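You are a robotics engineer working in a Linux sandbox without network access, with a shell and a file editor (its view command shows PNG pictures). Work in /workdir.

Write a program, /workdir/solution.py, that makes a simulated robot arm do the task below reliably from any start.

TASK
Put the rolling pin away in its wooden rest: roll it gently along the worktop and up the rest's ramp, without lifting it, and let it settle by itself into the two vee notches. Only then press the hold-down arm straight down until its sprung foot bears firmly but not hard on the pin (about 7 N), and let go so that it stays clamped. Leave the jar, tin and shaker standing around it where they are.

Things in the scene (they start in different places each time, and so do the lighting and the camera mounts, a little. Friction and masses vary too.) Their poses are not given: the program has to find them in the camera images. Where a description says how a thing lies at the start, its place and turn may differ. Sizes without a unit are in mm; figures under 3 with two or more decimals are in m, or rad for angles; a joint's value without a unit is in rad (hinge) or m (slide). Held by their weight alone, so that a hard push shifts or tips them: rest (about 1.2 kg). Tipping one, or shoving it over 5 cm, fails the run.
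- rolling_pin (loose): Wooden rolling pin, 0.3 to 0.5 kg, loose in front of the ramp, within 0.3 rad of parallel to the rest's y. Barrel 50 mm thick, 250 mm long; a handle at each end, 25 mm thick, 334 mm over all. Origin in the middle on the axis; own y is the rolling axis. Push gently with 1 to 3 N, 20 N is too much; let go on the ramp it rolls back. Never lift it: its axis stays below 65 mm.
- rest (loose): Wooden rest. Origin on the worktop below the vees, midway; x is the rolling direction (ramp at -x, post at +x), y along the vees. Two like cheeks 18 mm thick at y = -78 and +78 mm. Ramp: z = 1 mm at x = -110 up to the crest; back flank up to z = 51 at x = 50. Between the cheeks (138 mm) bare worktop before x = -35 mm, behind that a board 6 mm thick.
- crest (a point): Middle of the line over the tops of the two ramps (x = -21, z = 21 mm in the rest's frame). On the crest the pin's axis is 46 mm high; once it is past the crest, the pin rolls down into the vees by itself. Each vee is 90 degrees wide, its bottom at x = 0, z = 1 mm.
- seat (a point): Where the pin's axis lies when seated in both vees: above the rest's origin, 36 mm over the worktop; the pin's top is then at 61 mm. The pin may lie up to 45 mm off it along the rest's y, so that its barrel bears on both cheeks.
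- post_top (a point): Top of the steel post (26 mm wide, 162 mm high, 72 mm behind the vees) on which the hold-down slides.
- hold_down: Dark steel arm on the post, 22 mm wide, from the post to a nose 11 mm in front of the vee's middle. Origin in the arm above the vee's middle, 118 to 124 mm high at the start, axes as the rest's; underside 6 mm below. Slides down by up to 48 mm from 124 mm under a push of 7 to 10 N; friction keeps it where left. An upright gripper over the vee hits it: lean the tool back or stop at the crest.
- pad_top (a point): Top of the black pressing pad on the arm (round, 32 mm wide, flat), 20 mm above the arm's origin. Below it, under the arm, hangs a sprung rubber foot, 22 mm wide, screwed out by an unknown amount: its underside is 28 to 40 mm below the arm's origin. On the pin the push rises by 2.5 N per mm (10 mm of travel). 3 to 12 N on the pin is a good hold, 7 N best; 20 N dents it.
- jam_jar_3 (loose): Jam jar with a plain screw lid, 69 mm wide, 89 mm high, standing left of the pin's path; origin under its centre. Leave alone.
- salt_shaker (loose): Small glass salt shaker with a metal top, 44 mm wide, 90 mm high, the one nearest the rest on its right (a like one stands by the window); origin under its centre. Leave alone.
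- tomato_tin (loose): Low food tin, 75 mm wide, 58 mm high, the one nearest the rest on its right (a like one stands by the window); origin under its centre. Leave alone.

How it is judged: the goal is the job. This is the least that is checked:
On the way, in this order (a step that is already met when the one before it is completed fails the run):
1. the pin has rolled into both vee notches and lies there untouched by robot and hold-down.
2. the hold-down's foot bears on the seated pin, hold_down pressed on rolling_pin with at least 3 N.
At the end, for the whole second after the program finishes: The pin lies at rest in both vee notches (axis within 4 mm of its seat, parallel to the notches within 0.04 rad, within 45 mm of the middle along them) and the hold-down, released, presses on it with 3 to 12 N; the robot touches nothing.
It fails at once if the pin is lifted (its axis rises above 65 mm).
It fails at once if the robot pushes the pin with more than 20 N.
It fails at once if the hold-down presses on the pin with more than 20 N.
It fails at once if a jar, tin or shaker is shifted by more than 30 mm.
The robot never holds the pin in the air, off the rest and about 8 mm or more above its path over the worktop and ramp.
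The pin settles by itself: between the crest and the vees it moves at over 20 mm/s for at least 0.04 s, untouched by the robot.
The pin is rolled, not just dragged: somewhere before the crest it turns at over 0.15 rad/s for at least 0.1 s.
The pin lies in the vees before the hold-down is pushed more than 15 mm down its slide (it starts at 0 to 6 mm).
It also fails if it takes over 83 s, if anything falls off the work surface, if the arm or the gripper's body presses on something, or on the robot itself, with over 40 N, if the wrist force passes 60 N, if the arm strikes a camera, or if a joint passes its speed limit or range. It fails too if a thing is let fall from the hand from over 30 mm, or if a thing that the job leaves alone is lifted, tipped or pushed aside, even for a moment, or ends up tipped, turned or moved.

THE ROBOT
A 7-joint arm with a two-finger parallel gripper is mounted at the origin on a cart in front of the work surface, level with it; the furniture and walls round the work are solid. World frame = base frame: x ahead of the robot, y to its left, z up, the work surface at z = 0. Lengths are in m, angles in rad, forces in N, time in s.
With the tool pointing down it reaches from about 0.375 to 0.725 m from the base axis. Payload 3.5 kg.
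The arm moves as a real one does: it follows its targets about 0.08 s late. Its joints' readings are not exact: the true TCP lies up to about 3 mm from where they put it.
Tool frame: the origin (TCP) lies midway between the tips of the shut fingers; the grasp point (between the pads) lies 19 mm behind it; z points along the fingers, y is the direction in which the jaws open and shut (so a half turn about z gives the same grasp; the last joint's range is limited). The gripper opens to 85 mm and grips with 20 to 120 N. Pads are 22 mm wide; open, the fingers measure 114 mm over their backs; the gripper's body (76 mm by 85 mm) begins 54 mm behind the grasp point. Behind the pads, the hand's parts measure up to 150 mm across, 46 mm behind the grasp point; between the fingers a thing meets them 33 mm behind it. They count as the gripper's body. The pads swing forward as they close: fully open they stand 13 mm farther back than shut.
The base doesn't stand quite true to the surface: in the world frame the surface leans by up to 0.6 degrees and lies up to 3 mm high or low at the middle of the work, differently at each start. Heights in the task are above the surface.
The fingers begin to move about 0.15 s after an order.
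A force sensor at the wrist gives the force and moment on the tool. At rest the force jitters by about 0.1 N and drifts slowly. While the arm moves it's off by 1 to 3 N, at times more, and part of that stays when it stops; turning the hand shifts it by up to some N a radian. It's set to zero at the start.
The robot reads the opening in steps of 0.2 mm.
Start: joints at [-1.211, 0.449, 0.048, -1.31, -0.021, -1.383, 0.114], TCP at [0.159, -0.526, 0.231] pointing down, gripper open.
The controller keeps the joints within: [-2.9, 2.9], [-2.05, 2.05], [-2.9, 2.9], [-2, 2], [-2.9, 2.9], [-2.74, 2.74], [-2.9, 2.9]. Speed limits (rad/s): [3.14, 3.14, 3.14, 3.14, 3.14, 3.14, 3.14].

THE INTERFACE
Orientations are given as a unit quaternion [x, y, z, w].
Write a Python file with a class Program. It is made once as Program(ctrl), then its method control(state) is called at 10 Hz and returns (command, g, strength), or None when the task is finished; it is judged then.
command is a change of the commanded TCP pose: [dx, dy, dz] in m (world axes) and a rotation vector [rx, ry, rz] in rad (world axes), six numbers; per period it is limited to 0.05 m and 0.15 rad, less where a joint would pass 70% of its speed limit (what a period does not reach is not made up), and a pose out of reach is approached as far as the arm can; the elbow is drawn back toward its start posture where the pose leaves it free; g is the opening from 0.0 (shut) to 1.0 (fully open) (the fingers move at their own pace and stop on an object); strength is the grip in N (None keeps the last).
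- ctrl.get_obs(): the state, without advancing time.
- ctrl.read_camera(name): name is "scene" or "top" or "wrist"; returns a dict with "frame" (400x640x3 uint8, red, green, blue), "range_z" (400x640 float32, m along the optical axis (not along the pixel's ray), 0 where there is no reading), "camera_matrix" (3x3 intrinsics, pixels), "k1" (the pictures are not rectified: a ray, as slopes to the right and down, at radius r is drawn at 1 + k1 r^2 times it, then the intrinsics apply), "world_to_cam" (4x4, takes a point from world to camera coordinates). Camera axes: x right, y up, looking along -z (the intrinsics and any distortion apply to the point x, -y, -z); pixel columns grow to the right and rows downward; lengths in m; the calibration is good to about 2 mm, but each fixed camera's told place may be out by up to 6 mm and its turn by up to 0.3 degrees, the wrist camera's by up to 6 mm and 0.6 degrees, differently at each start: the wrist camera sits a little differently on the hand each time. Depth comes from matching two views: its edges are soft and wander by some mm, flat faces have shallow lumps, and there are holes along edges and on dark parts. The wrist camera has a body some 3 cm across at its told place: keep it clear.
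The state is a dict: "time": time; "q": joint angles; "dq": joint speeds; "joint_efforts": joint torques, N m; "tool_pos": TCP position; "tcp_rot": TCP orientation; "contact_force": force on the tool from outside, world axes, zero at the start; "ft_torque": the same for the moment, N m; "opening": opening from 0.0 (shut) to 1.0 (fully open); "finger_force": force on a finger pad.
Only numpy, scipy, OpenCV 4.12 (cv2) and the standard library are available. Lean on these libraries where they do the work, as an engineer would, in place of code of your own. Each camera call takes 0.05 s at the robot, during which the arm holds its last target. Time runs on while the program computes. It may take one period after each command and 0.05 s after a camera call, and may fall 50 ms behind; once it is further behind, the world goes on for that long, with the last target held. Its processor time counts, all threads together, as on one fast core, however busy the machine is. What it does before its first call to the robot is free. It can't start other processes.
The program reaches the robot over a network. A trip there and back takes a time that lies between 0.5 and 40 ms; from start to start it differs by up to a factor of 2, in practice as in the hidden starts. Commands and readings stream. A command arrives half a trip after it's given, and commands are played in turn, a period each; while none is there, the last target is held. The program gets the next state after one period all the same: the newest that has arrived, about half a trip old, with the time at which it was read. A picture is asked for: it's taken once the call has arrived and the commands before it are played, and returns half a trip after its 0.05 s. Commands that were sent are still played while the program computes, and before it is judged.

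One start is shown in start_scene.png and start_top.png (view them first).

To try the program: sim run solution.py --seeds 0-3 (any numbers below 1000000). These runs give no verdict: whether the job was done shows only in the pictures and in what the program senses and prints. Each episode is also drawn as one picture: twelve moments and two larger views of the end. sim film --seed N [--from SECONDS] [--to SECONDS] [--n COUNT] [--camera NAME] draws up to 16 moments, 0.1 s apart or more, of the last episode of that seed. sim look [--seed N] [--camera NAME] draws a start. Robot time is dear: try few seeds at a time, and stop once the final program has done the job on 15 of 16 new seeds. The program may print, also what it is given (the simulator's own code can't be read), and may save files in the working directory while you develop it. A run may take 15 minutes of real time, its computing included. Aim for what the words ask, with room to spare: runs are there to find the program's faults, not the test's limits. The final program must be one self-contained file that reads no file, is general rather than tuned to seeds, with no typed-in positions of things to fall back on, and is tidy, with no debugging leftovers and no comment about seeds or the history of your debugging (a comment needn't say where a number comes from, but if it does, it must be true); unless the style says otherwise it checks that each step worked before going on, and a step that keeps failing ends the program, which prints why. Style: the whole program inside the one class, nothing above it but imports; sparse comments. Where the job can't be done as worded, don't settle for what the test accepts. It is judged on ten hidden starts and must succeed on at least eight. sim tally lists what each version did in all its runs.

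View /workdir/start_scene.png

View /workdir/start_top.png

```bash
cd /workdir; ls -la; sim --help; sim run --help; sim look --help; sim film --help; nproc
```

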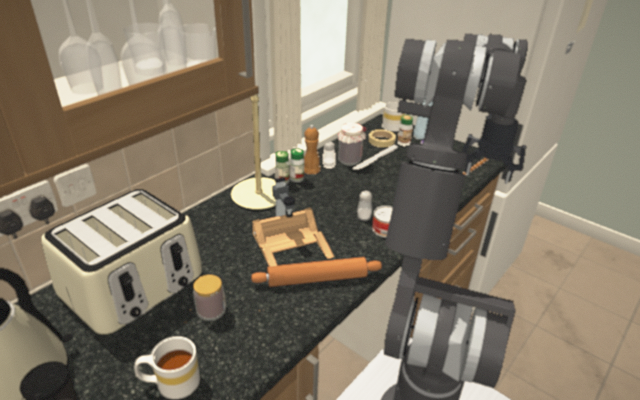

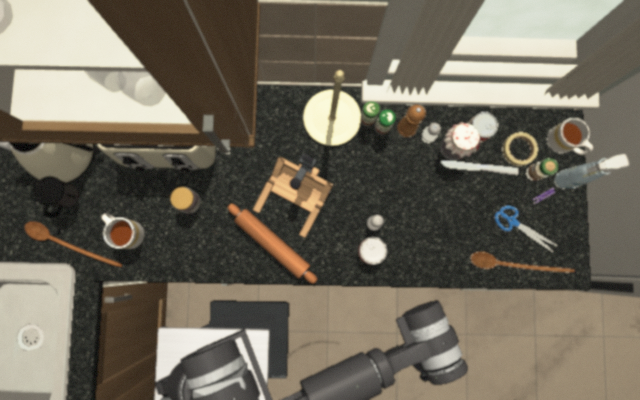

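```text
total 780
drwxr-xr-x  3 agent agent   4096 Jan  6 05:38 .
drwxr-xr-x 23 root  root    4096 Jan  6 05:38 ..
drwxr-xr-x  2 agent agent   4096 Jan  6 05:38 pics
-rw-r--r--  1 agent agent 395688 Jan  1  1970 start_scene.png
-rw-r--r--  1 agent agent 388815 Jan  1  1970 start_top.png
usage: sim [-h] {run,look,film,tally} ...

positional arguments:
  {run,look,film,tally}

options:
  -h, --help            show this help message and exit
usage: sim run [-h] [--seeds SEEDS] [--film] program

positional arguments:
  program

options:
  -h, --help     show this help message and exit
  --seeds SEEDS
  --film
usage: sim look [-h] [--seed SEED] [--camera CAMERA]

options:
  -h, --help       show this help message and exit
  --seed SEED
  --camera CAMERA
usage: sim film [-h] [--seed SEED] [--from START] [--to STOP] [--n N]
                [--camera CAMERA]

options:
  -h, --help       show this help message and exit
  --seed SEED
  --from START
  --to STOP
  --n N
  --camera CAMERA
4
```

```bash
cd /workdir; mkdir -p data; cat > grab.py <<'E'
import numpy as np, pickle, time
class Program:
    def __init__(s, ctrl):
        s.c=ctrl
    def control(s, st):
        d={n:s.c.read_camera(n) for n in ("scene","top","wrist")}
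        d['st']=st
        pickle.dump(d,open('/workdir/data/g_%d.pkl'%(int(time.time()*1000)%10**8),'wb'))
        np.set_printoptions(precision=4,suppress=True)
        print(st)
        for n in ("scene","top","wrist"): print(n,d[n]['camera_matrix'],d[n]['k1'],np.linalg.inv(d[n]['world_to_cam']))
        return None
E
time sim run grab.py --seeds 0-5; ls data pics; python3 -c "import matplotlib; print('mpl')"
```

```text
seed 0: ran (1.51 s)
  peaks (forces smoothed over 0.04 s; joint_speed as a share of its limit): {'wrist_N': 0.03, 'joint_speed': 0.0}
  printed:
    {'time': 0.0, 'q': array([-1.2086,  0.4489,  0.0505, -1.3124, -0.0212, -1.3828,  0.1144]), 'dq': array([-0.0021, -0.0013, -0.0018, -0.0003, -0.0004,  0.0034,  0.0005]), 'joint_efforts': array([ -0.2145, -40.0798,  -2.1835,  14.0312,  -1.5469,   0.0035,
             0.0108]), 'tool_pos': array([ 0.1613, -0.5252,  0.2303]), 'tcp_rot': array([ 0.804 , -0.5946, -0.0006, -0.001 ]), 'contact_force': array([0., 0., 0.]), 'ft_torque': array([-0.0016, -0.0011, -0.0025]), 'finger_force': 0.0, 'opening': 0.999718969555035}
    scene [[502.4927   0.     313.6587]
     [  0.     502.4927 201.4974]
     [  0.       0.       1.    ]] 0.01551983782529538 [[-0.7823  0.3469 -0.5173 -0.2049]
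     [-0.6223 -0.4687  0.6269  0.5385]
     [-0.025   0.8124  0.5826  0.8824]
     [ 0.      0.      0.      1.    ]]
    top [[488.1526   0.     317.1809]
     [  0.     488.1526 206.523 ]
     [  0.       0.       1.    ]] -0.01835099194529187 [[ 0.0026  0.9911 -0.1331  0.3362]
     [-1.      0.0021 -0.0039 -0.2617]
     [-0.0035  0.1331  0.9911  1.4233]
     [ 0.      0.      0.      1.    ]]
    wrist [[325.9445   0.     314.5364]
     [  0.     325.9445 198.8895]
     [  0.       0.       1.    ]] -0.06234954811649855 [[-0.9563  0.2823  0.0763  0.1744]
     [-0.2925 -0.9218 -0.2546 -0.5911]
     [-0.0015 -0.2658  0.964   0.3724]
     [ 0.      0.      0.      1.    ]]
seed 1: ran (1.5 s)
  peaks (forces smoothed over 0.04 s; joint_speed as a share of its limit): {'wrist_N': 0.02, 'joint_speed': 0.0}
  printed:
    {'time': 0.0, 'q': array([-1.2126,  0.449 ,  0.0505, -1.31  , -0.0176, -1.3832,  0.1143]), 'dq': array([-0.0021, -0.0004,  0.0028,  0.0023,  0.001 ,  0.0021,  0.0013]), 'joint_efforts': array([  0.1361, -40.1835,  -2.0752,  17.6804,  -1.2228,  -0.783 ,
             0.0108]), 'tool_pos': array([ 0.1605, -0.526 ,  0.2309]), 'tcp_rot': array([ 0.8027, -0.5964,  0.0011, -0.002 ]), 'contact_force': array([0., 0., 0.]), 'ft_torque': array([ 0.0024, -0.0055,  0.0016]), 'finger_force': 0.0, 'opening': 0.999718969555035}
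    scene [[502.4927   0.     313.6587]
     [  0.     502.4927 201.4974]
     [  0.       0.       1.    ]] 0.01551983782529538 [[-0.7562  0.3829 -0.5305 -0.1816]
     [-0.6543 -0.4401  0.615   0.5622]
     [ 0.002   0.8122  0.5834  0.8829]
     [ 0.      0.      0.      1.    ]]
    top [[488.1526   0.     317.1809]
     [  0.     488.1526 206.523 ]
     [  0.       0.       1.    ]] -0.01835099194529187 [[-0.0192  0.9947 -0.1006  0.3474]
     [-0.9998 -0.0185  0.0072 -0.2637]
     [ 0.0053  0.1008  0.9949  1.4172]
     [ 0.      0.      0.      1.    ]]
    wrist [[325.9445   0.     314.5364]
     [  0.     325.9445 198.8895]
     [  0.       0.       1.    ]] -0.06234954811649855 [[-0.9576  0.2791  0.0713  0.1728]
     [-0.288  -0.9231 -0.2547 -0.592 ]
     [-0.0053 -0.2644  0.9644  0.3732]
     [ 0.      0.      0.      1.    ]]
seed 2: ran (1.53 s)
  peaks (forces smoothed over 0.04 s; joint_speed as a share of its limit): {'wrist_N': 0.07, 'joint_speed': 0.0}
  printed:
    {'time': 0.0, 'q': array([-1.2086,  0.449 ,  0.0505, -1.31  , -0.0176, -1.3829,  0.1144]), 'dq': array([ 0.0031,  0.0006,  0.0019, -0.0017,  0.0016,  0.0002,  0.0001]), 'joint_efforts': array([ -0.1671, -40.0753,  -2.2064,  17.6885,  -1.2617,   0.0103,
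             0.0019]), 'tool_pos': array([ 0.1626, -0.5255,  0.2309]), 'tcp_rot': array([ 0.8038, -0.5949,  0.0013, -0.0019]), 'contact_force': array([0., 0., 0.]), 'ft_torque': array([ 0.0006,  0.0032, -0.0017]), 'finger_force': 0.0, 'opening': 0.999718969555035}
    scene [[502.4927   0.     313.6587]
     [  0.     502.4927 201.4974]
     [  0.       0.       1.    ]] 0.01551983782529538 [[-0.7617  0.3766 -0.5272 -0.2113]
     [-0.6479 -0.4485  0.6157  0.5369]
     [-0.0046  0.8105  0.5857  0.8875]
     [ 0.      0.      0.      1.    ]]
    top [[488.1526   0.     317.1809]
     [  0.     488.1526 206.523 ]
     [  0.       0.       1.    ]] -0.01835099194529187 [[-0.0292  0.9909 -0.1313  0.3194]
     [-0.9995 -0.0307 -0.0097 -0.282 ]
     [-0.0136  0.131   0.9913  1.444 ]
     [ 0.      0.      0.      1.    ]]
    wrist [[325.9445   0.     314.5364]
     [  0.     325.9445 198.8895]
     [  0.       0.       1.    ]] -0.06234954811649855 [[-0.9565  0.2827  0.0721  0.1751]
     [-0.2917 -0.9221 -0.2541 -0.5914]
     [-0.0053 -0.2641  0.9645  0.3732]
     [ 0.      0.      0.      1.    ]]
seed 3: ran (1.52 s)
  peaks (forces smoothed over 0.04 s; joint_speed as a share of its limit): {'wrist_N': 0.22, 'joint_speed': 0.0}
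  printed:
    {'time': 0.0, 'q': array([-1.2085,  0.4513,  0.0505, -1.3124, -0.0175, -1.3831,  0.1145]), 'dq': array([-0.0016,  0.0012, -0.0012, -0.0017, -0.0005, -0.001 , -0.0002]), 'joint_efforts': array([ -0.4415, -32.6562,  -2.1333,  13.967 ,  -1.2554,  -0.9278,
             0.0126]), 'tool_pos': array([ 0.1623, -0.5245,  0.2288]), 'tcp_rot': array([ 0.8038, -0.5948, -0.0008, -0.0032]), 'contact_force': array([0., 0., 0.]), 'ft_torque': array([-0.0016, -0.0022, -0.0034]), 'finger_force': 0.0, 'opening': 0.999718969555035}
    scene [[502.4927   0.     313.6587]
     [  0.     502.4927 201.4974]
     [  0.       0.       1.    ]] 0.01551983782529538 [[-0.7505  0.386  -0.5364 -0.209 ]
     [-0.6608 -0.4262  0.6179  0.5522]
     [ 0.0099  0.8181  0.5749  0.881 ]
     [ 0.      0.      0.      1.    ]]
    top [[488.1526   0.     317.1809]
     [  0.     488.1526 206.523 ]
     [  0.       0.       1.    ]] -0.01835099194529187 [[-0.0124  0.9919 -0.1261  0.3229]
     [-0.9999 -0.0132 -0.0055 -0.2766]
     [-0.0071  0.1261  0.992   1.4358]
     [ 0.      0.      0.      1.    ]]
    wrist [[325.9445   0.     314.5364]
     [  0.     325.9445 198.8895]
     [  0.       0.       1.    ]] -0.06234954811649855 [[-0.9565  0.2823  0.0741  0.1751]
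     [-0.2918 -0.9208 -0.2587 -0.591 ]
     [-0.0048 -0.2691  0.9631  0.3707]
     [ 0.      0.      0.      1.    ]]
seed 4: ran (1.55 s)
  peaks (forces smoothed over 0.04 s; joint_speed as a share of its limit): {'wrist_N': 0.01, 'joint_speed': 0.0}
  printed:
    {'time': 0.0, 'q': array([-1.2126,  0.4513,  0.0505, -1.3099, -0.0211, -1.3832,  0.1141]), 'dq': array([-0.0007, -0.0011, -0.0012,  0.001 ,  0.0004, -0.0005,  0.0001]), 'joint_efforts': array([  0.2026, -32.6147,  -1.9592,  17.6487,  -1.5363,  -0.7862,
            -0.0012]), 'tool_pos': array([ 0.1595, -0.5265,  0.2298]), 'tcp_rot': array([ 0.8029, -0.5961, -0.0007, -0.0011]), 'contact_force': array([0., 0., 0.]), 'ft_torque': array([ 0.0064, -0.0046,  0.0068]), 'finger_force': 0.0, 'opening': 0.999718969555035}
    scene [[502.4927   0.     313.6587]
     [  0.     502.4927 201.4974]
     [  0.       0.       1.    ]] 0.01551983782529538 [[-0.7631  0.3877 -0.5171 -0.1884]
     [-0.6462 -0.4422  0.622   0.5671]
     [ 0.0125  0.8088  0.5879  0.905 ]
     [ 0.      0.      0.      1.    ]]
    top [[488.1526   0.     317.1809]
     [  0.     488.1526 206.523 ]
     [  0.       0.       1.    ]] -0.01835099194529187 [[-0.0327  0.9911 -0.1294  0.3462]
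     [-0.9994 -0.0316  0.0107 -0.2638]
     [ 0.0065  0.1296  0.9915  1.4165]
     [ 0.      0.      0.      1.    ]]
    wrist [[325.9445   0.     314.5364]
     [  0.     325.9445 198.8895]
     [  0.       0.       1.    ]] -0.06234954811649855 [[-0.9574  0.2788  0.0754  0.1724]
     [-0.2888 -0.9227 -0.2554 -0.5926]
     [-0.0016 -0.2663  0.9639  0.372 ]
     [ 0.      0.      0.      1.    ]]
seed 5: ran (1.51 s)
  peaks (forces smoothed over 0.04 s; joint_speed as a share of its limit): {'wrist_N': 0.04, 'joint_speed': 0.0}
  printed:
    {'time': 0.0, 'q': array([-1.2086,  0.4489,  0.0505, -1.3124, -0.0211, -1.3835,  0.1143]), 'dq': array([-0.0018, -0.0025,  0.0005, -0.0003,  0.0009, -0.0026, -0.0016]), 'joint_efforts': array([ -0.1302, -39.9784,  -2.1781,  14.0221,  -1.5725,   0.0069,
             0.0145]), 'tool_pos': array([ 0.1612, -0.5249,  0.2302]), 'tcp_rot': array([ 0.804 , -0.5946, -0.0009, -0.0012]), 'contact_force': array([0., 0., 0.]), 'ft_torque': array([-0.0005,  0.0014,  0.0023]), 'finger_force': 0.0, 'opening': 0.999718969555035}
    scene [[502.4927   0.     313.6587]
     [  0.     502.4927 201.4974]
     [  0.       0.       1.    ]] 0.01551983782529538 [[-0.7582  0.3577 -0.5451 -0.198 ]
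     [-0.6518 -0.4354  0.6209  0.5635]
     [-0.0152  0.8261  0.5633  0.8828]
     [ 0.      0.      0.      1.    ]]
    top [[488.1526   0.     317.1809]
     [  0.     488.1526 206.523 ]
     [  0.       0.       1.    ]] -0.01835099194529187 [[-0.0197  0.9899 -0.1407  0.3126]
     [-0.9998 -0.0206 -0.0044 -0.2785]
     [-0.0072  0.1406  0.99    1.4418]
     [ 0.      0.      0.      1.    ]]
    wrist [[325.9445   0.     314.5364]
     [  0.     325.9445 198.8895]
     [  0.       0.       1.    ]] -0.06234954811649855 [[-0.9563  0.2822  0.0765  0.1744]
     [-0.2924 -0.9216 -0.2553 -0.591 ]
     [-0.0015 -0.2665  0.9638  0.3724]
     [ 0.      0.      0.      1.    ]]
6 run
data:
g_13961881.pkl
g_13961935.pkl
g_13961983.pkl
g_13963535.pkl
g_13969211.pkl
g_13969418.pkl

pics:

real	0m17.376s
user	0m0.041s
sys	0m0.000s
Traceback (most recent call last):
  File "<string>", line 1, in <module>
    import matplotlib; print('mpl')
    ^^^^^^^^^^^^^^^^^
ModuleNotFoundError: No module named 'matplotlib'
```

```bash
cd /workdir; cat > ut.py <<'E'
import numpy as np, cv2, pickle, glob
def cloud(c):
    K=c['camera_matrix'];z=c['range_z'].astype(float)
    v,u=np.mgrid[:400,:640]
    xd=(u-K[0,2])/K[0,0];yd=(v-K[1,2])/K[1,1]
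    x,y=xd,yd
    for _ in range(6):
        f=1+c['k1']*(x*x+y*y);x=xd/f;y=yd/f
    P=np.stack([x*z,-y*z,-z],-1)
    T=np.linalg.inv(c['world_to_cam'])
    return P@T[:3,:3].T+T[:3,3], z>0
def hcol(P,ok,lo=-0.01,hi=0.17):
    h=cv2.applyColorMap(np.clip((P[...,2]-lo)/(hi-lo)*255,0,255).astype(np.uint8),cv2.COLORMAP_TURBO);h[~ok]=0;return h
E
cat > v.py <<'E'
from ut import *
for cam,sl in (('top',np.s_[90:320,150:430]),('scene',np.s_[120:350,150:430])):
  rows=[]
  for f in sorted(glob.glob('data/g_*')):
    d=pickle.load(open(f,'rb'));c=d[cam];P,ok=cloud(c)
    rows.append(np.hstack([c['frame'][...,::-1][sl],hcol(P,ok)[sl]]))
  im=np.hstack([np.vstack(rows[:3]),np.vstack(rows[3:])])
  cv2.imwrite(f'pics/{cam}.png',cv2.resize(im,None,fx=1.7,fy=1.7,interpolation=cv2.INTER_CUBIC))
E
python3 v.py
```

View /workdir/pics/top.png

View /workdir/pics/scene.png

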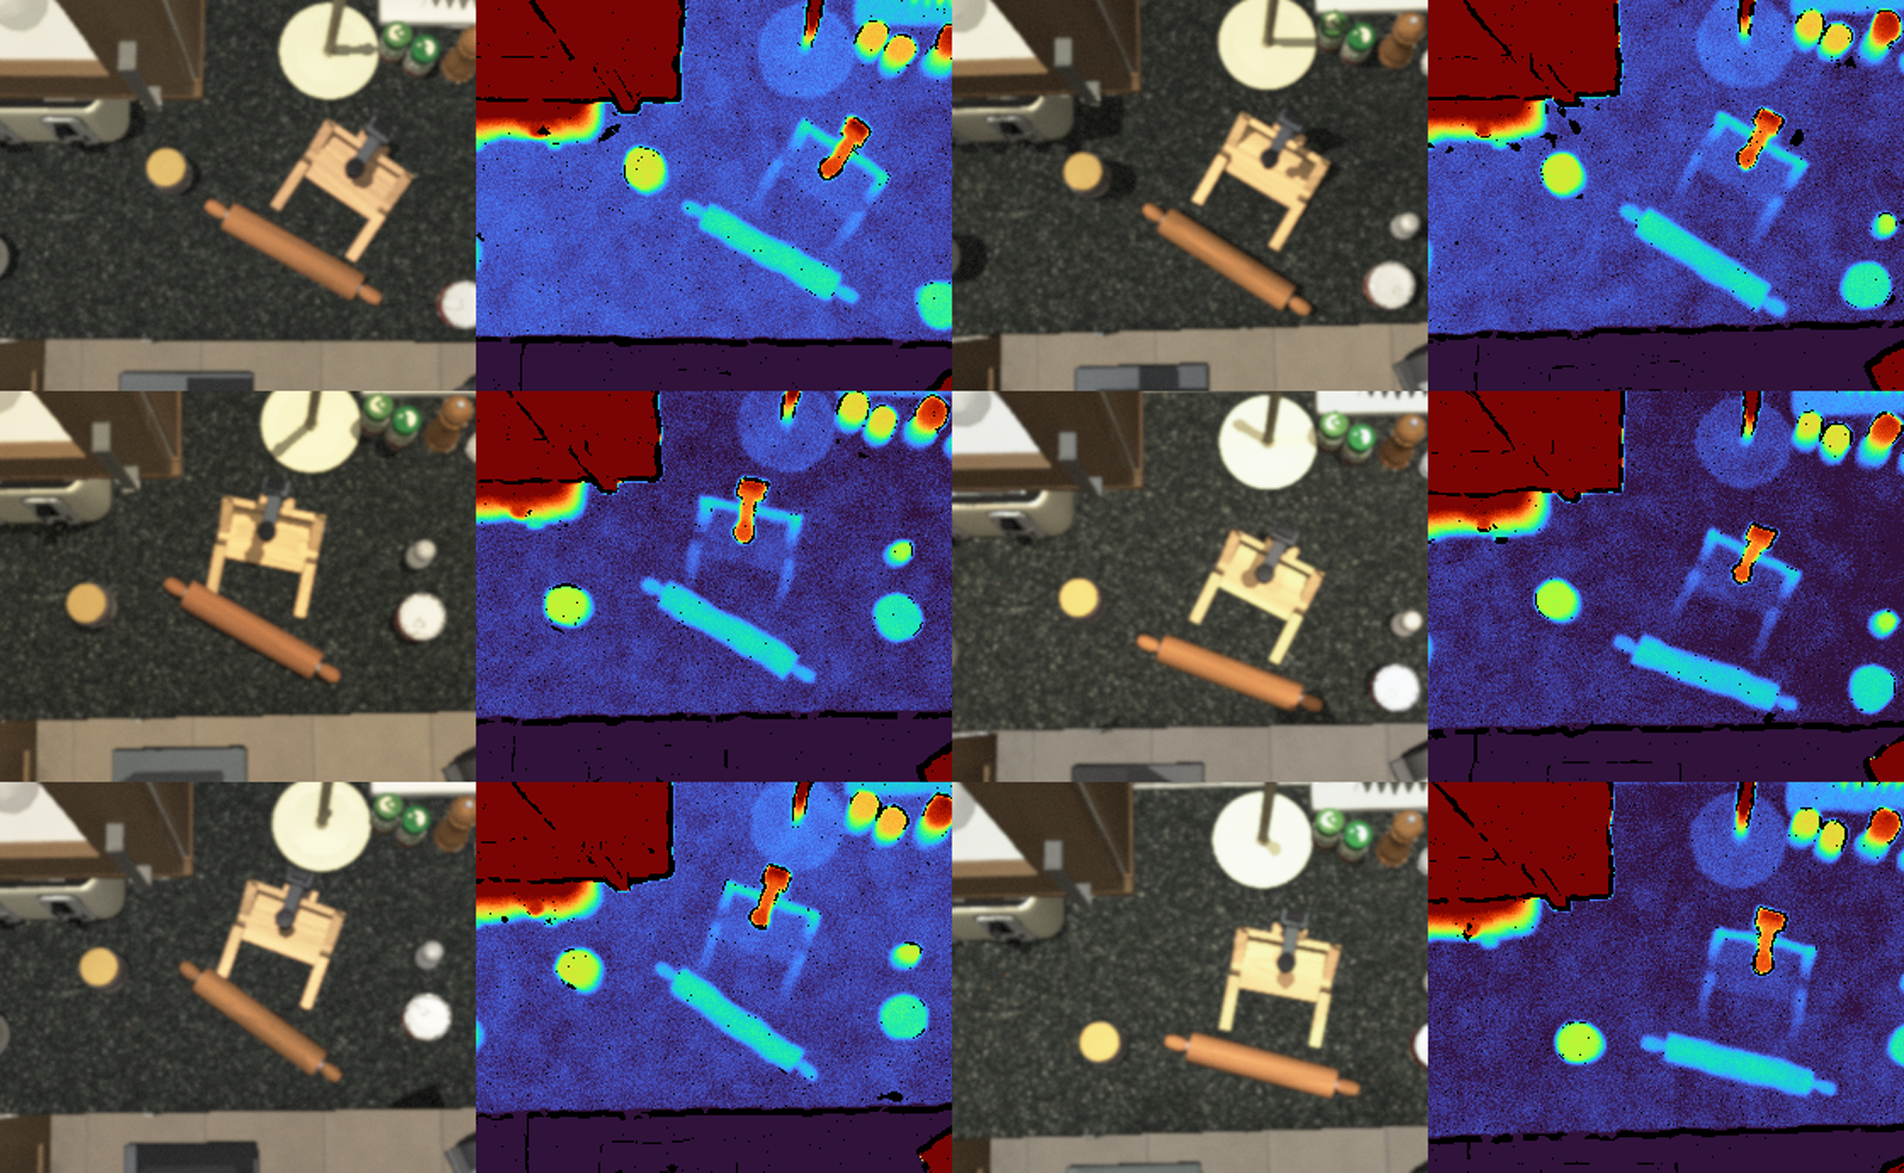

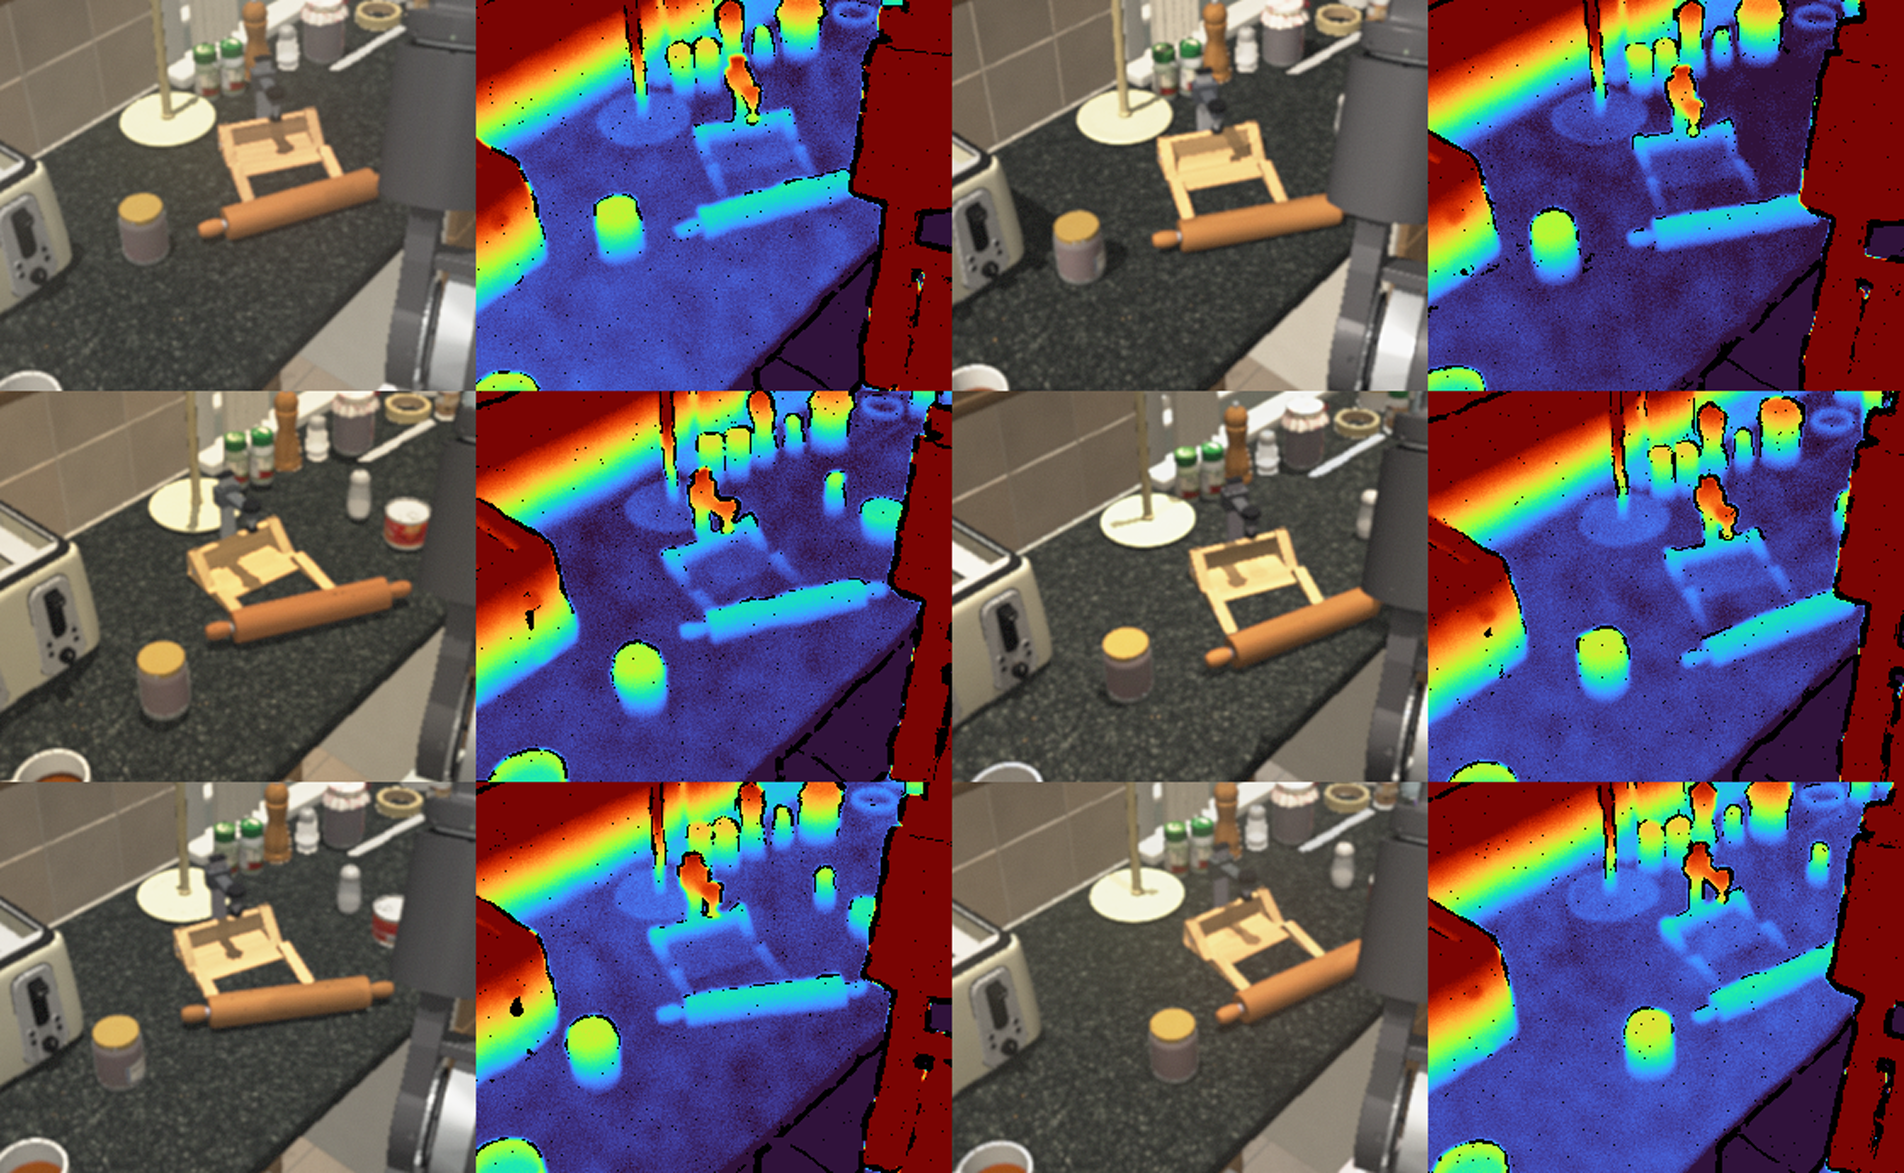

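```bash
cd /workdir; cat > v2.py <<'E'
from ut import *
from scipy import ndimage as ni
np.set_printoptions(precision=3,suppress=True)
for f in sorted(glob.glob('data/g_*')):
    d=pickle.load(open(f,'rb'));c=d['top'];P,ok=cloud(c)
    print(f)
    t=P[ok&(abs(P[...,2])<0.012)&(P[...,1]<0)&(P[...,1]>-.5)&(P[...,0]>.2)];print(' table x',np.percentile(t[:,0],[0.1,99.9]))
    L,n=ni.label(ok&(P[...,2]>0.03))
    for i in range(1,n+1):
        Q=P[L==i]
        if len(Q)>80 and -.6<Q[:,1].mean()<.5 and Q[:,0].mean()>.2: print('  ',len(Q),Q.mean(0),Q.min(0),Q.max(0))
c=d['scene'];P,ok=cloud(c);Q=P[ok&(P[...,2]>.3)&(P[...,0]>.35)&(P[...,0]<.7)&(P[...,1]>-.5)];print(np.percentile(Q,[0.1,1,50,99],axis=0))
c=d['wrist'];P,ok=cloud(c)
cv2.imwrite('pics/w.png',np.hstack([c['frame'][...,::-1],hcol(P,ok,0,.35)]))
E
python3 v2.py
```

View /workdir/pics/w.png

```text
data/g_13961881.pkl
 table x [0.288 0.896]
   81772 [ 0.751 -0.252  0.438] [ 0.465 -1.192  0.03 ] [1.005 0.583 1.005]
   308 [ 0.786 -0.337  0.207] [ 0.777 -0.352  0.03 ] [ 0.837 -0.323  0.359]
   790 [ 0.598 -0.393  0.087] [ 0.534 -0.471  0.03 ] [ 0.669 -0.314  0.17 ]
   562 [ 0.564 -0.067  0.081] [ 0.53  -0.097  0.03 ] [ 0.612 -0.025  0.101]
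   1564 [ 0.431 -0.273  0.047] [ 0.351 -0.412  0.03 ] [ 0.516 -0.126  0.062]
   1039 [0.426 0.261 0.066] [0.382 0.214 0.03 ] [0.485 0.33  0.098]
   192 [ 0.444 -0.6    0.066] [ 0.427 -0.632  0.03 ] [ 0.468 -0.584  0.093]
   623 [ 0.346 -0.552  0.055] [ 0.306 -0.598  0.03 ] [ 0.382 -0.517  0.067]
data/g_13961935.pkl
 table x [0.282 0.892]
   74031 [ 0.725 -0.264  0.426] [ 0.273 -1.183  0.03 ] [0.998 0.577 0.991]
   716 [ 0.77  -0.453  0.078] [ 0.733 -0.513  0.03 ] [ 0.846 -0.409  0.109]
   445 [ 0.75  -0.547  0.107] [ 0.733 -0.58   0.03 ] [ 0.792 -0.526  0.161]
   673 [ 0.612 -0.256  0.089] [ 0.557 -0.341  0.03 ] [ 0.674 -0.175  0.163]
   171 [ 0.541 -0.503  0.063] [ 0.525 -0.525  0.03 ] [ 0.566 -0.486  0.086]
   1369 [ 0.424 -0.214  0.043] [ 0.344 -0.33   0.03 ] [ 0.507 -0.076  0.055]
   531 [0.462 0.04  0.076] [0.432 0.008 0.03 ] [0.495 0.088 0.093]
   584 [ 0.436 -0.499  0.049] [ 0.399 -0.54   0.03 ] [ 0.476 -0.463  0.06 ]
   1033 [0.418 0.27  0.06 ] [0.372 0.221 0.03 ] [0.475 0.332 0.089]
data/g_13961983.pkl
 table x [0.286 0.891]
   81738 [ 0.733 -0.287  0.426] [ 0.326 -1.197  0.03 ] [0.998 0.67  1.018]
   486 [ 0.754 -0.562  0.109] [ 0.736 -0.609  0.031] [ 0.8   -0.541  0.173]
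   551 [ 0.625 -0.302  0.101] [ 0.579 -0.369  0.03 ] [ 0.697 -0.256  0.168]
   140 [ 0.655 -0.236  0.043] [ 0.632 -0.27   0.03 ] [ 0.675 -0.208  0.063]
   204 [ 0.536 -0.511  0.068] [ 0.52  -0.542  0.03 ] [ 0.561 -0.492  0.096]
   534 [0.519 0.031 0.078] [0.485 0.001 0.03 ] [0.56  0.083 0.098]
   1341 [ 0.436 -0.223  0.045] [ 0.352 -0.344  0.03 ] [ 0.529 -0.091  0.059]
   578 [ 0.435 -0.506  0.053] [ 0.401 -0.551  0.03 ] [ 0.474 -0.47   0.065]
   981 [0.419 0.257 0.061] [0.373 0.205 0.03 ] [0.473 0.324 0.092]
data/g_13963535.pkl
 table x [0.291 0.902]
   79469 [ 0.735 -0.274  0.432] [ 0.28 -1.19  0.03] [1.01  0.675 1.012]
   451 [ 0.762 -0.557  0.107] [ 0.742 -0.608  0.03 ] [ 0.826 -0.535  0.166]
   305 [ 0.762 -0.483  0.085] [ 0.742 -0.517  0.031] [ 0.813 -0.46   0.112]
   732 [ 0.596 -0.35   0.086] [ 0.539 -0.43   0.03 ] [ 0.663 -0.277  0.164]
   542 [ 0.549 -0.02   0.08 ] [ 0.518 -0.05   0.031] [0.596 0.025 0.098]
   1484 [ 0.405 -0.245  0.044] [ 0.308 -0.38   0.03 ] [ 0.498 -0.109  0.06 ]
   150 [ 0.448 -0.553  0.066] [ 0.431 -0.579  0.032] [ 0.467 -0.539  0.09 ]
   1014 [0.425 0.264 0.065] [0.378 0.215 0.03 ] [0.485 0.338 0.093]
   603 [ 0.35  -0.52   0.051] [ 0.315 -0.562  0.03 ] [ 0.389 -0.482  0.062]
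data/g_13969211.pkl
 table x [0.286 0.896]
   79974 [ 0.734 -0.275  0.439] [ 0.27  -1.194  0.03 ] [1.001 0.666 1.005]
   283 [ 0.779 -0.337  0.223] [ 0.771 -0.348  0.031] [ 0.807 -0.33   0.347]
   288 [ 0.78  -0.44   0.075] [ 0.761 -0.47   0.03 ] [ 0.829 -0.418  0.105]
   452 [ 0.754 -0.559  0.102] [ 0.731 -0.613  0.03 ] [ 0.828 -0.536  0.159]
   286 [ 0.754 -0.485  0.081] [ 0.734 -0.514  0.03 ] [ 0.786 -0.466  0.105]
   532 [ 0.565 -0.342  0.091] [ 0.514 -0.421  0.03 ] [ 0.615 -0.265  0.155]
   491 [ 0.494 -0.014  0.074] [ 0.464 -0.043  0.03 ] [0.534 0.032 0.093]
   82 [0.47  0.467 0.059] [0.461 0.457 0.03 ] [0.488 0.503 0.105]
   173 [ 0.447 -0.557  0.062] [ 0.427 -0.582  0.03 ] [ 0.47  -0.542  0.09 ]
   907 [0.421 0.261 0.058] [0.378 0.211 0.03 ] [0.476 0.331 0.085]
   1205 [ 0.37  -0.256  0.04 ] [ 0.31  -0.377  0.03 ] [ 0.429 -0.137  0.053]
   529 [ 0.34  -0.535  0.046] [ 0.301 -0.573  0.03 ] [ 0.376 -0.503  0.055]
data/g_13969418.pkl
 table x [0.281 0.891]
   82884 [ 0.734 -0.282  0.448] [ 0.265 -1.193  0.03 ] [0.996 0.566 1.024]
   614 [ 0.764 -0.459  0.078] [ 0.73  -0.505  0.03 ] [ 0.832 -0.418  0.107]
   473 [ 0.753 -0.558  0.104] [ 0.731 -0.613  0.03 ] [ 0.829 -0.535  0.164]
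   494 [ 0.586 -0.353  0.105] [ 0.527 -0.395  0.03 ] [ 0.636 -0.283  0.16 ]
   118 [ 0.577 -0.421  0.038] [ 0.552 -0.452  0.03 ] [ 0.597 -0.381  0.064]
   549 [ 0.427 -0.059  0.075] [ 0.396 -0.094  0.03 ] [ 0.463 -0.015  0.096]
   1032 [0.419 0.264 0.056] [0.374 0.215 0.03 ] [0.473 0.327 0.083]
   1372 [ 0.385 -0.316  0.042] [ 0.333 -0.469  0.03 ] [ 0.436 -0.164  0.055]
[[ 0.553 -0.166  0.423]
 [ 0.558 -0.129  0.459]
 [ 0.583  0.149  0.547]
 [ 0.695  0.37   0.705]]
```

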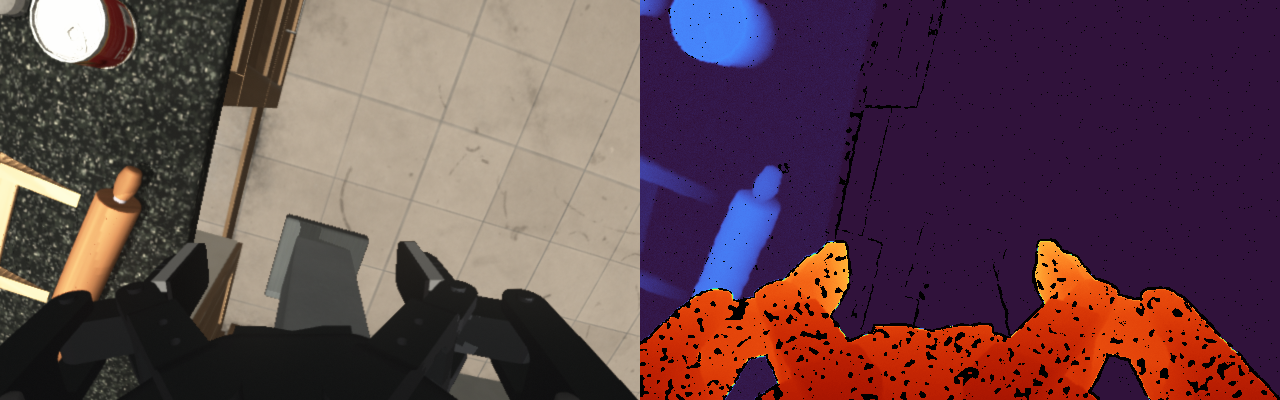

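```bash
cd /workdir; cat > ex.py <<'E'
import numpy as np, pickle, time, cv2
from scipy import ndimage as ni
from scipy.optimize import least_squares
from scipy.spatial.transform import Rotation as Rot
class Program:
    def __init__(s, ctrl):
        s.c=ctrl; s.g=1.0; s.log=[]; s.pics=[]; s.gen=s.run()
    def control(s, st):
        s.st=st
        if not s.log: s.p=st['tool_pos'].copy(); s.r=Rot.from_quat(st['tcp_rot'])
        s.log.append((st,s.p.copy(),s.r.as_quat()))
        try: p,r=next(s.gen)
        except StopIteration:
            pickle.dump((s.log,s.pics,s.info),open('/workdir/data/e_%d.pkl'%(s.info[0][1]*-1e4),'wb')); return None
        c=np.r_[p-s.p,(r*s.r.inv()).as_rotvec()]; s.p,s.r=p,r
        return c,s.g,20
    def cloud(s,c):
        K=c['camera_matrix'];z=c['range_z'].astype(float)
        v,u=np.mgrid[:400,:640]
        xd=(u-K[0,2])/K[0,0];yd=(v-K[1,2])/K[1,1]
        x,y=xd,yd
        for _ in range(4):
            f=1+c['k1']*(x*x+y*y);x=xd/f;y=yd/f
        T=np.linalg.inv(c['world_to_cam'])
        return np.stack([x*z,-y*z,-z],-1)@T[:3,:3].T+T[:3,3], z>0
    def coarse(s,c):
        P,ok=s.cloud(c)
        L,n=ni.label(ok&(P[...,2]>0.032))
        for i in np.flatnonzero(np.bincount(L.ravel())>600)[1:]:
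            Q=P[L==i]; m=Q.mean(0); w,V=np.linalg.eigh(np.cov(Q[:,:2].T))
            if .06<w[1]**.5<.1 and .008<w[0]**.5<.02 and m[2]<.055: break
        n=V[:,0]*np.sign(V[0,0])
        d=P[...,:2]-m[:2]
        H=P[ok&(P[...,2]>.12)&(P[...,2]<.18)&(d@n>.08)&(d@n<.31)&(abs(d@V[:,1])<.13)]
        w,V=np.linalg.eigh(np.cov(H[:,:2].T)); e=V[:,1]*np.sign(V[0,1])
        return m,np.arctan2(n[1],n[0]),np.r_[H[:,:2].mean(0)-.045*e,0],np.arctan2(e[1],e[0])
    def go(s,p,r,v=.2):
        p0,r0=s.p,s.r; w=(r*r0.inv()).as_rotvec()
        n=int(max(np.linalg.norm(p-p0)/v,np.linalg.norm(w)/.7,.3)*10)
        for i in range(1,n+1):
            t=i/n; t=t*t*(3-2*t)
            yield p0+(p-p0)*t,Rot.from_rotvec(w*t)*r0
    def wait(s,n):
        for _ in range(n): yield s.p,s.r
    def snap(s,tag,names=('wrist',)):
        for n in names: s.pics.append((tag,n,s.c.read_camera(n),s.st))
    def ori(s,yaw,lean): return Rot.from_euler('ZYX',[yaw,-lean,np.pi])
    def run(s):
        s.snap('start',('top',))
        s.info=m,py,o,ry=s.coarse(s.pics[0][2]); print(s.info)
        Rz=Rot.from_euler('z',ry); W=lambda *a:o+Rz.apply(a)
        pl=Rz.inv().apply(m-o); print(pl)
        r=s.ori(ry,.35)
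        yield from s.go(W(-.12,0,.24),r); yield from s.wait(5); s.snap('survey',('wrist','top','scene'))
        yield from s.go(W(-.04,0,.2),r); yield from s.wait(5); s.snap('rest')
        s.g=0; yield from s.wait(12); s.snap('shut')
        yield from s.go(W(0,0,.18),s.ori(ry,0)); yield from s.wait(5); s.snap('above',('wrist','top','scene'))
        s.g=1
        yield from s.go(W(pl[0]-.06,0,.12),r); yield from s.wait(5); s.snap('pin')
        yield from s.go(W(pl[0]-.06,0,.004),r,.06); yield from s.wait(5); s.snap('low',('wrist','top','scene'))
        for k,x in enumerate(np.arange(pl[0]-.06,-.042,.002)):
            yield W(x,0,np.interp(x,[-.14,-.055],[.004,.018])),r
            if k%12==11: s.snap('push',('wrist','top'))
        yield from s.wait(10); s.snap('end',('wrist','top','scene'))
E
python3 - <<'E'
import ex,pickle,glob,numpy as np
np.set_printoptions(precision=3,suppress=True)
for f in sorted(glob.glob('data/g_*')):
    d=pickle.load(open(f,'rb'));print(np.linalg.inv(d['top']['world_to_cam'])[:3,3],ex.Program(None).coarse(d['top']))
E
```

```text
[ 0.336 -0.262  1.423] (array([ 0.431, -0.274,  0.048]), np.float64(-0.5067352845776678), array([ 0.554, -0.363,  0.   ]), np.float64(-0.6066389239650347))
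[ 0.347 -0.264  1.417] (array([ 0.421, -0.218,  0.044]), np.float64(-0.5273734219795035), array([ 0.564, -0.246,  0.   ]), np.float64(-0.20291893846051717))
[ 0.323 -0.277  1.436] (array([ 0.433, -0.226,  0.046]), np.float64(-0.6263652576643695), array([ 0.588, -0.268,  0.   ]), np.float64(-0.40435282705085174))
[ 0.319 -0.282  1.444] (array([ 0.408, -0.241,  0.045]), np.float64(-0.5936638691765466), array([ 0.554, -0.323,  0.   ]), np.float64(-0.5677137500635595))
[ 0.313 -0.278  1.442] (array([ 0.37 , -0.256,  0.04 ]), np.float64(-0.3572911559235916), array([ 0.523, -0.317,  0.   ]), np.float64(-0.5166090898930323))
[ 0.346 -0.264  1.417] (array([ 0.384, -0.318,  0.042]), np.float64(-0.28174945539763363), array([ 0.536, -0.356,  0.   ]), np.float64(-0.19816640098457575))
```

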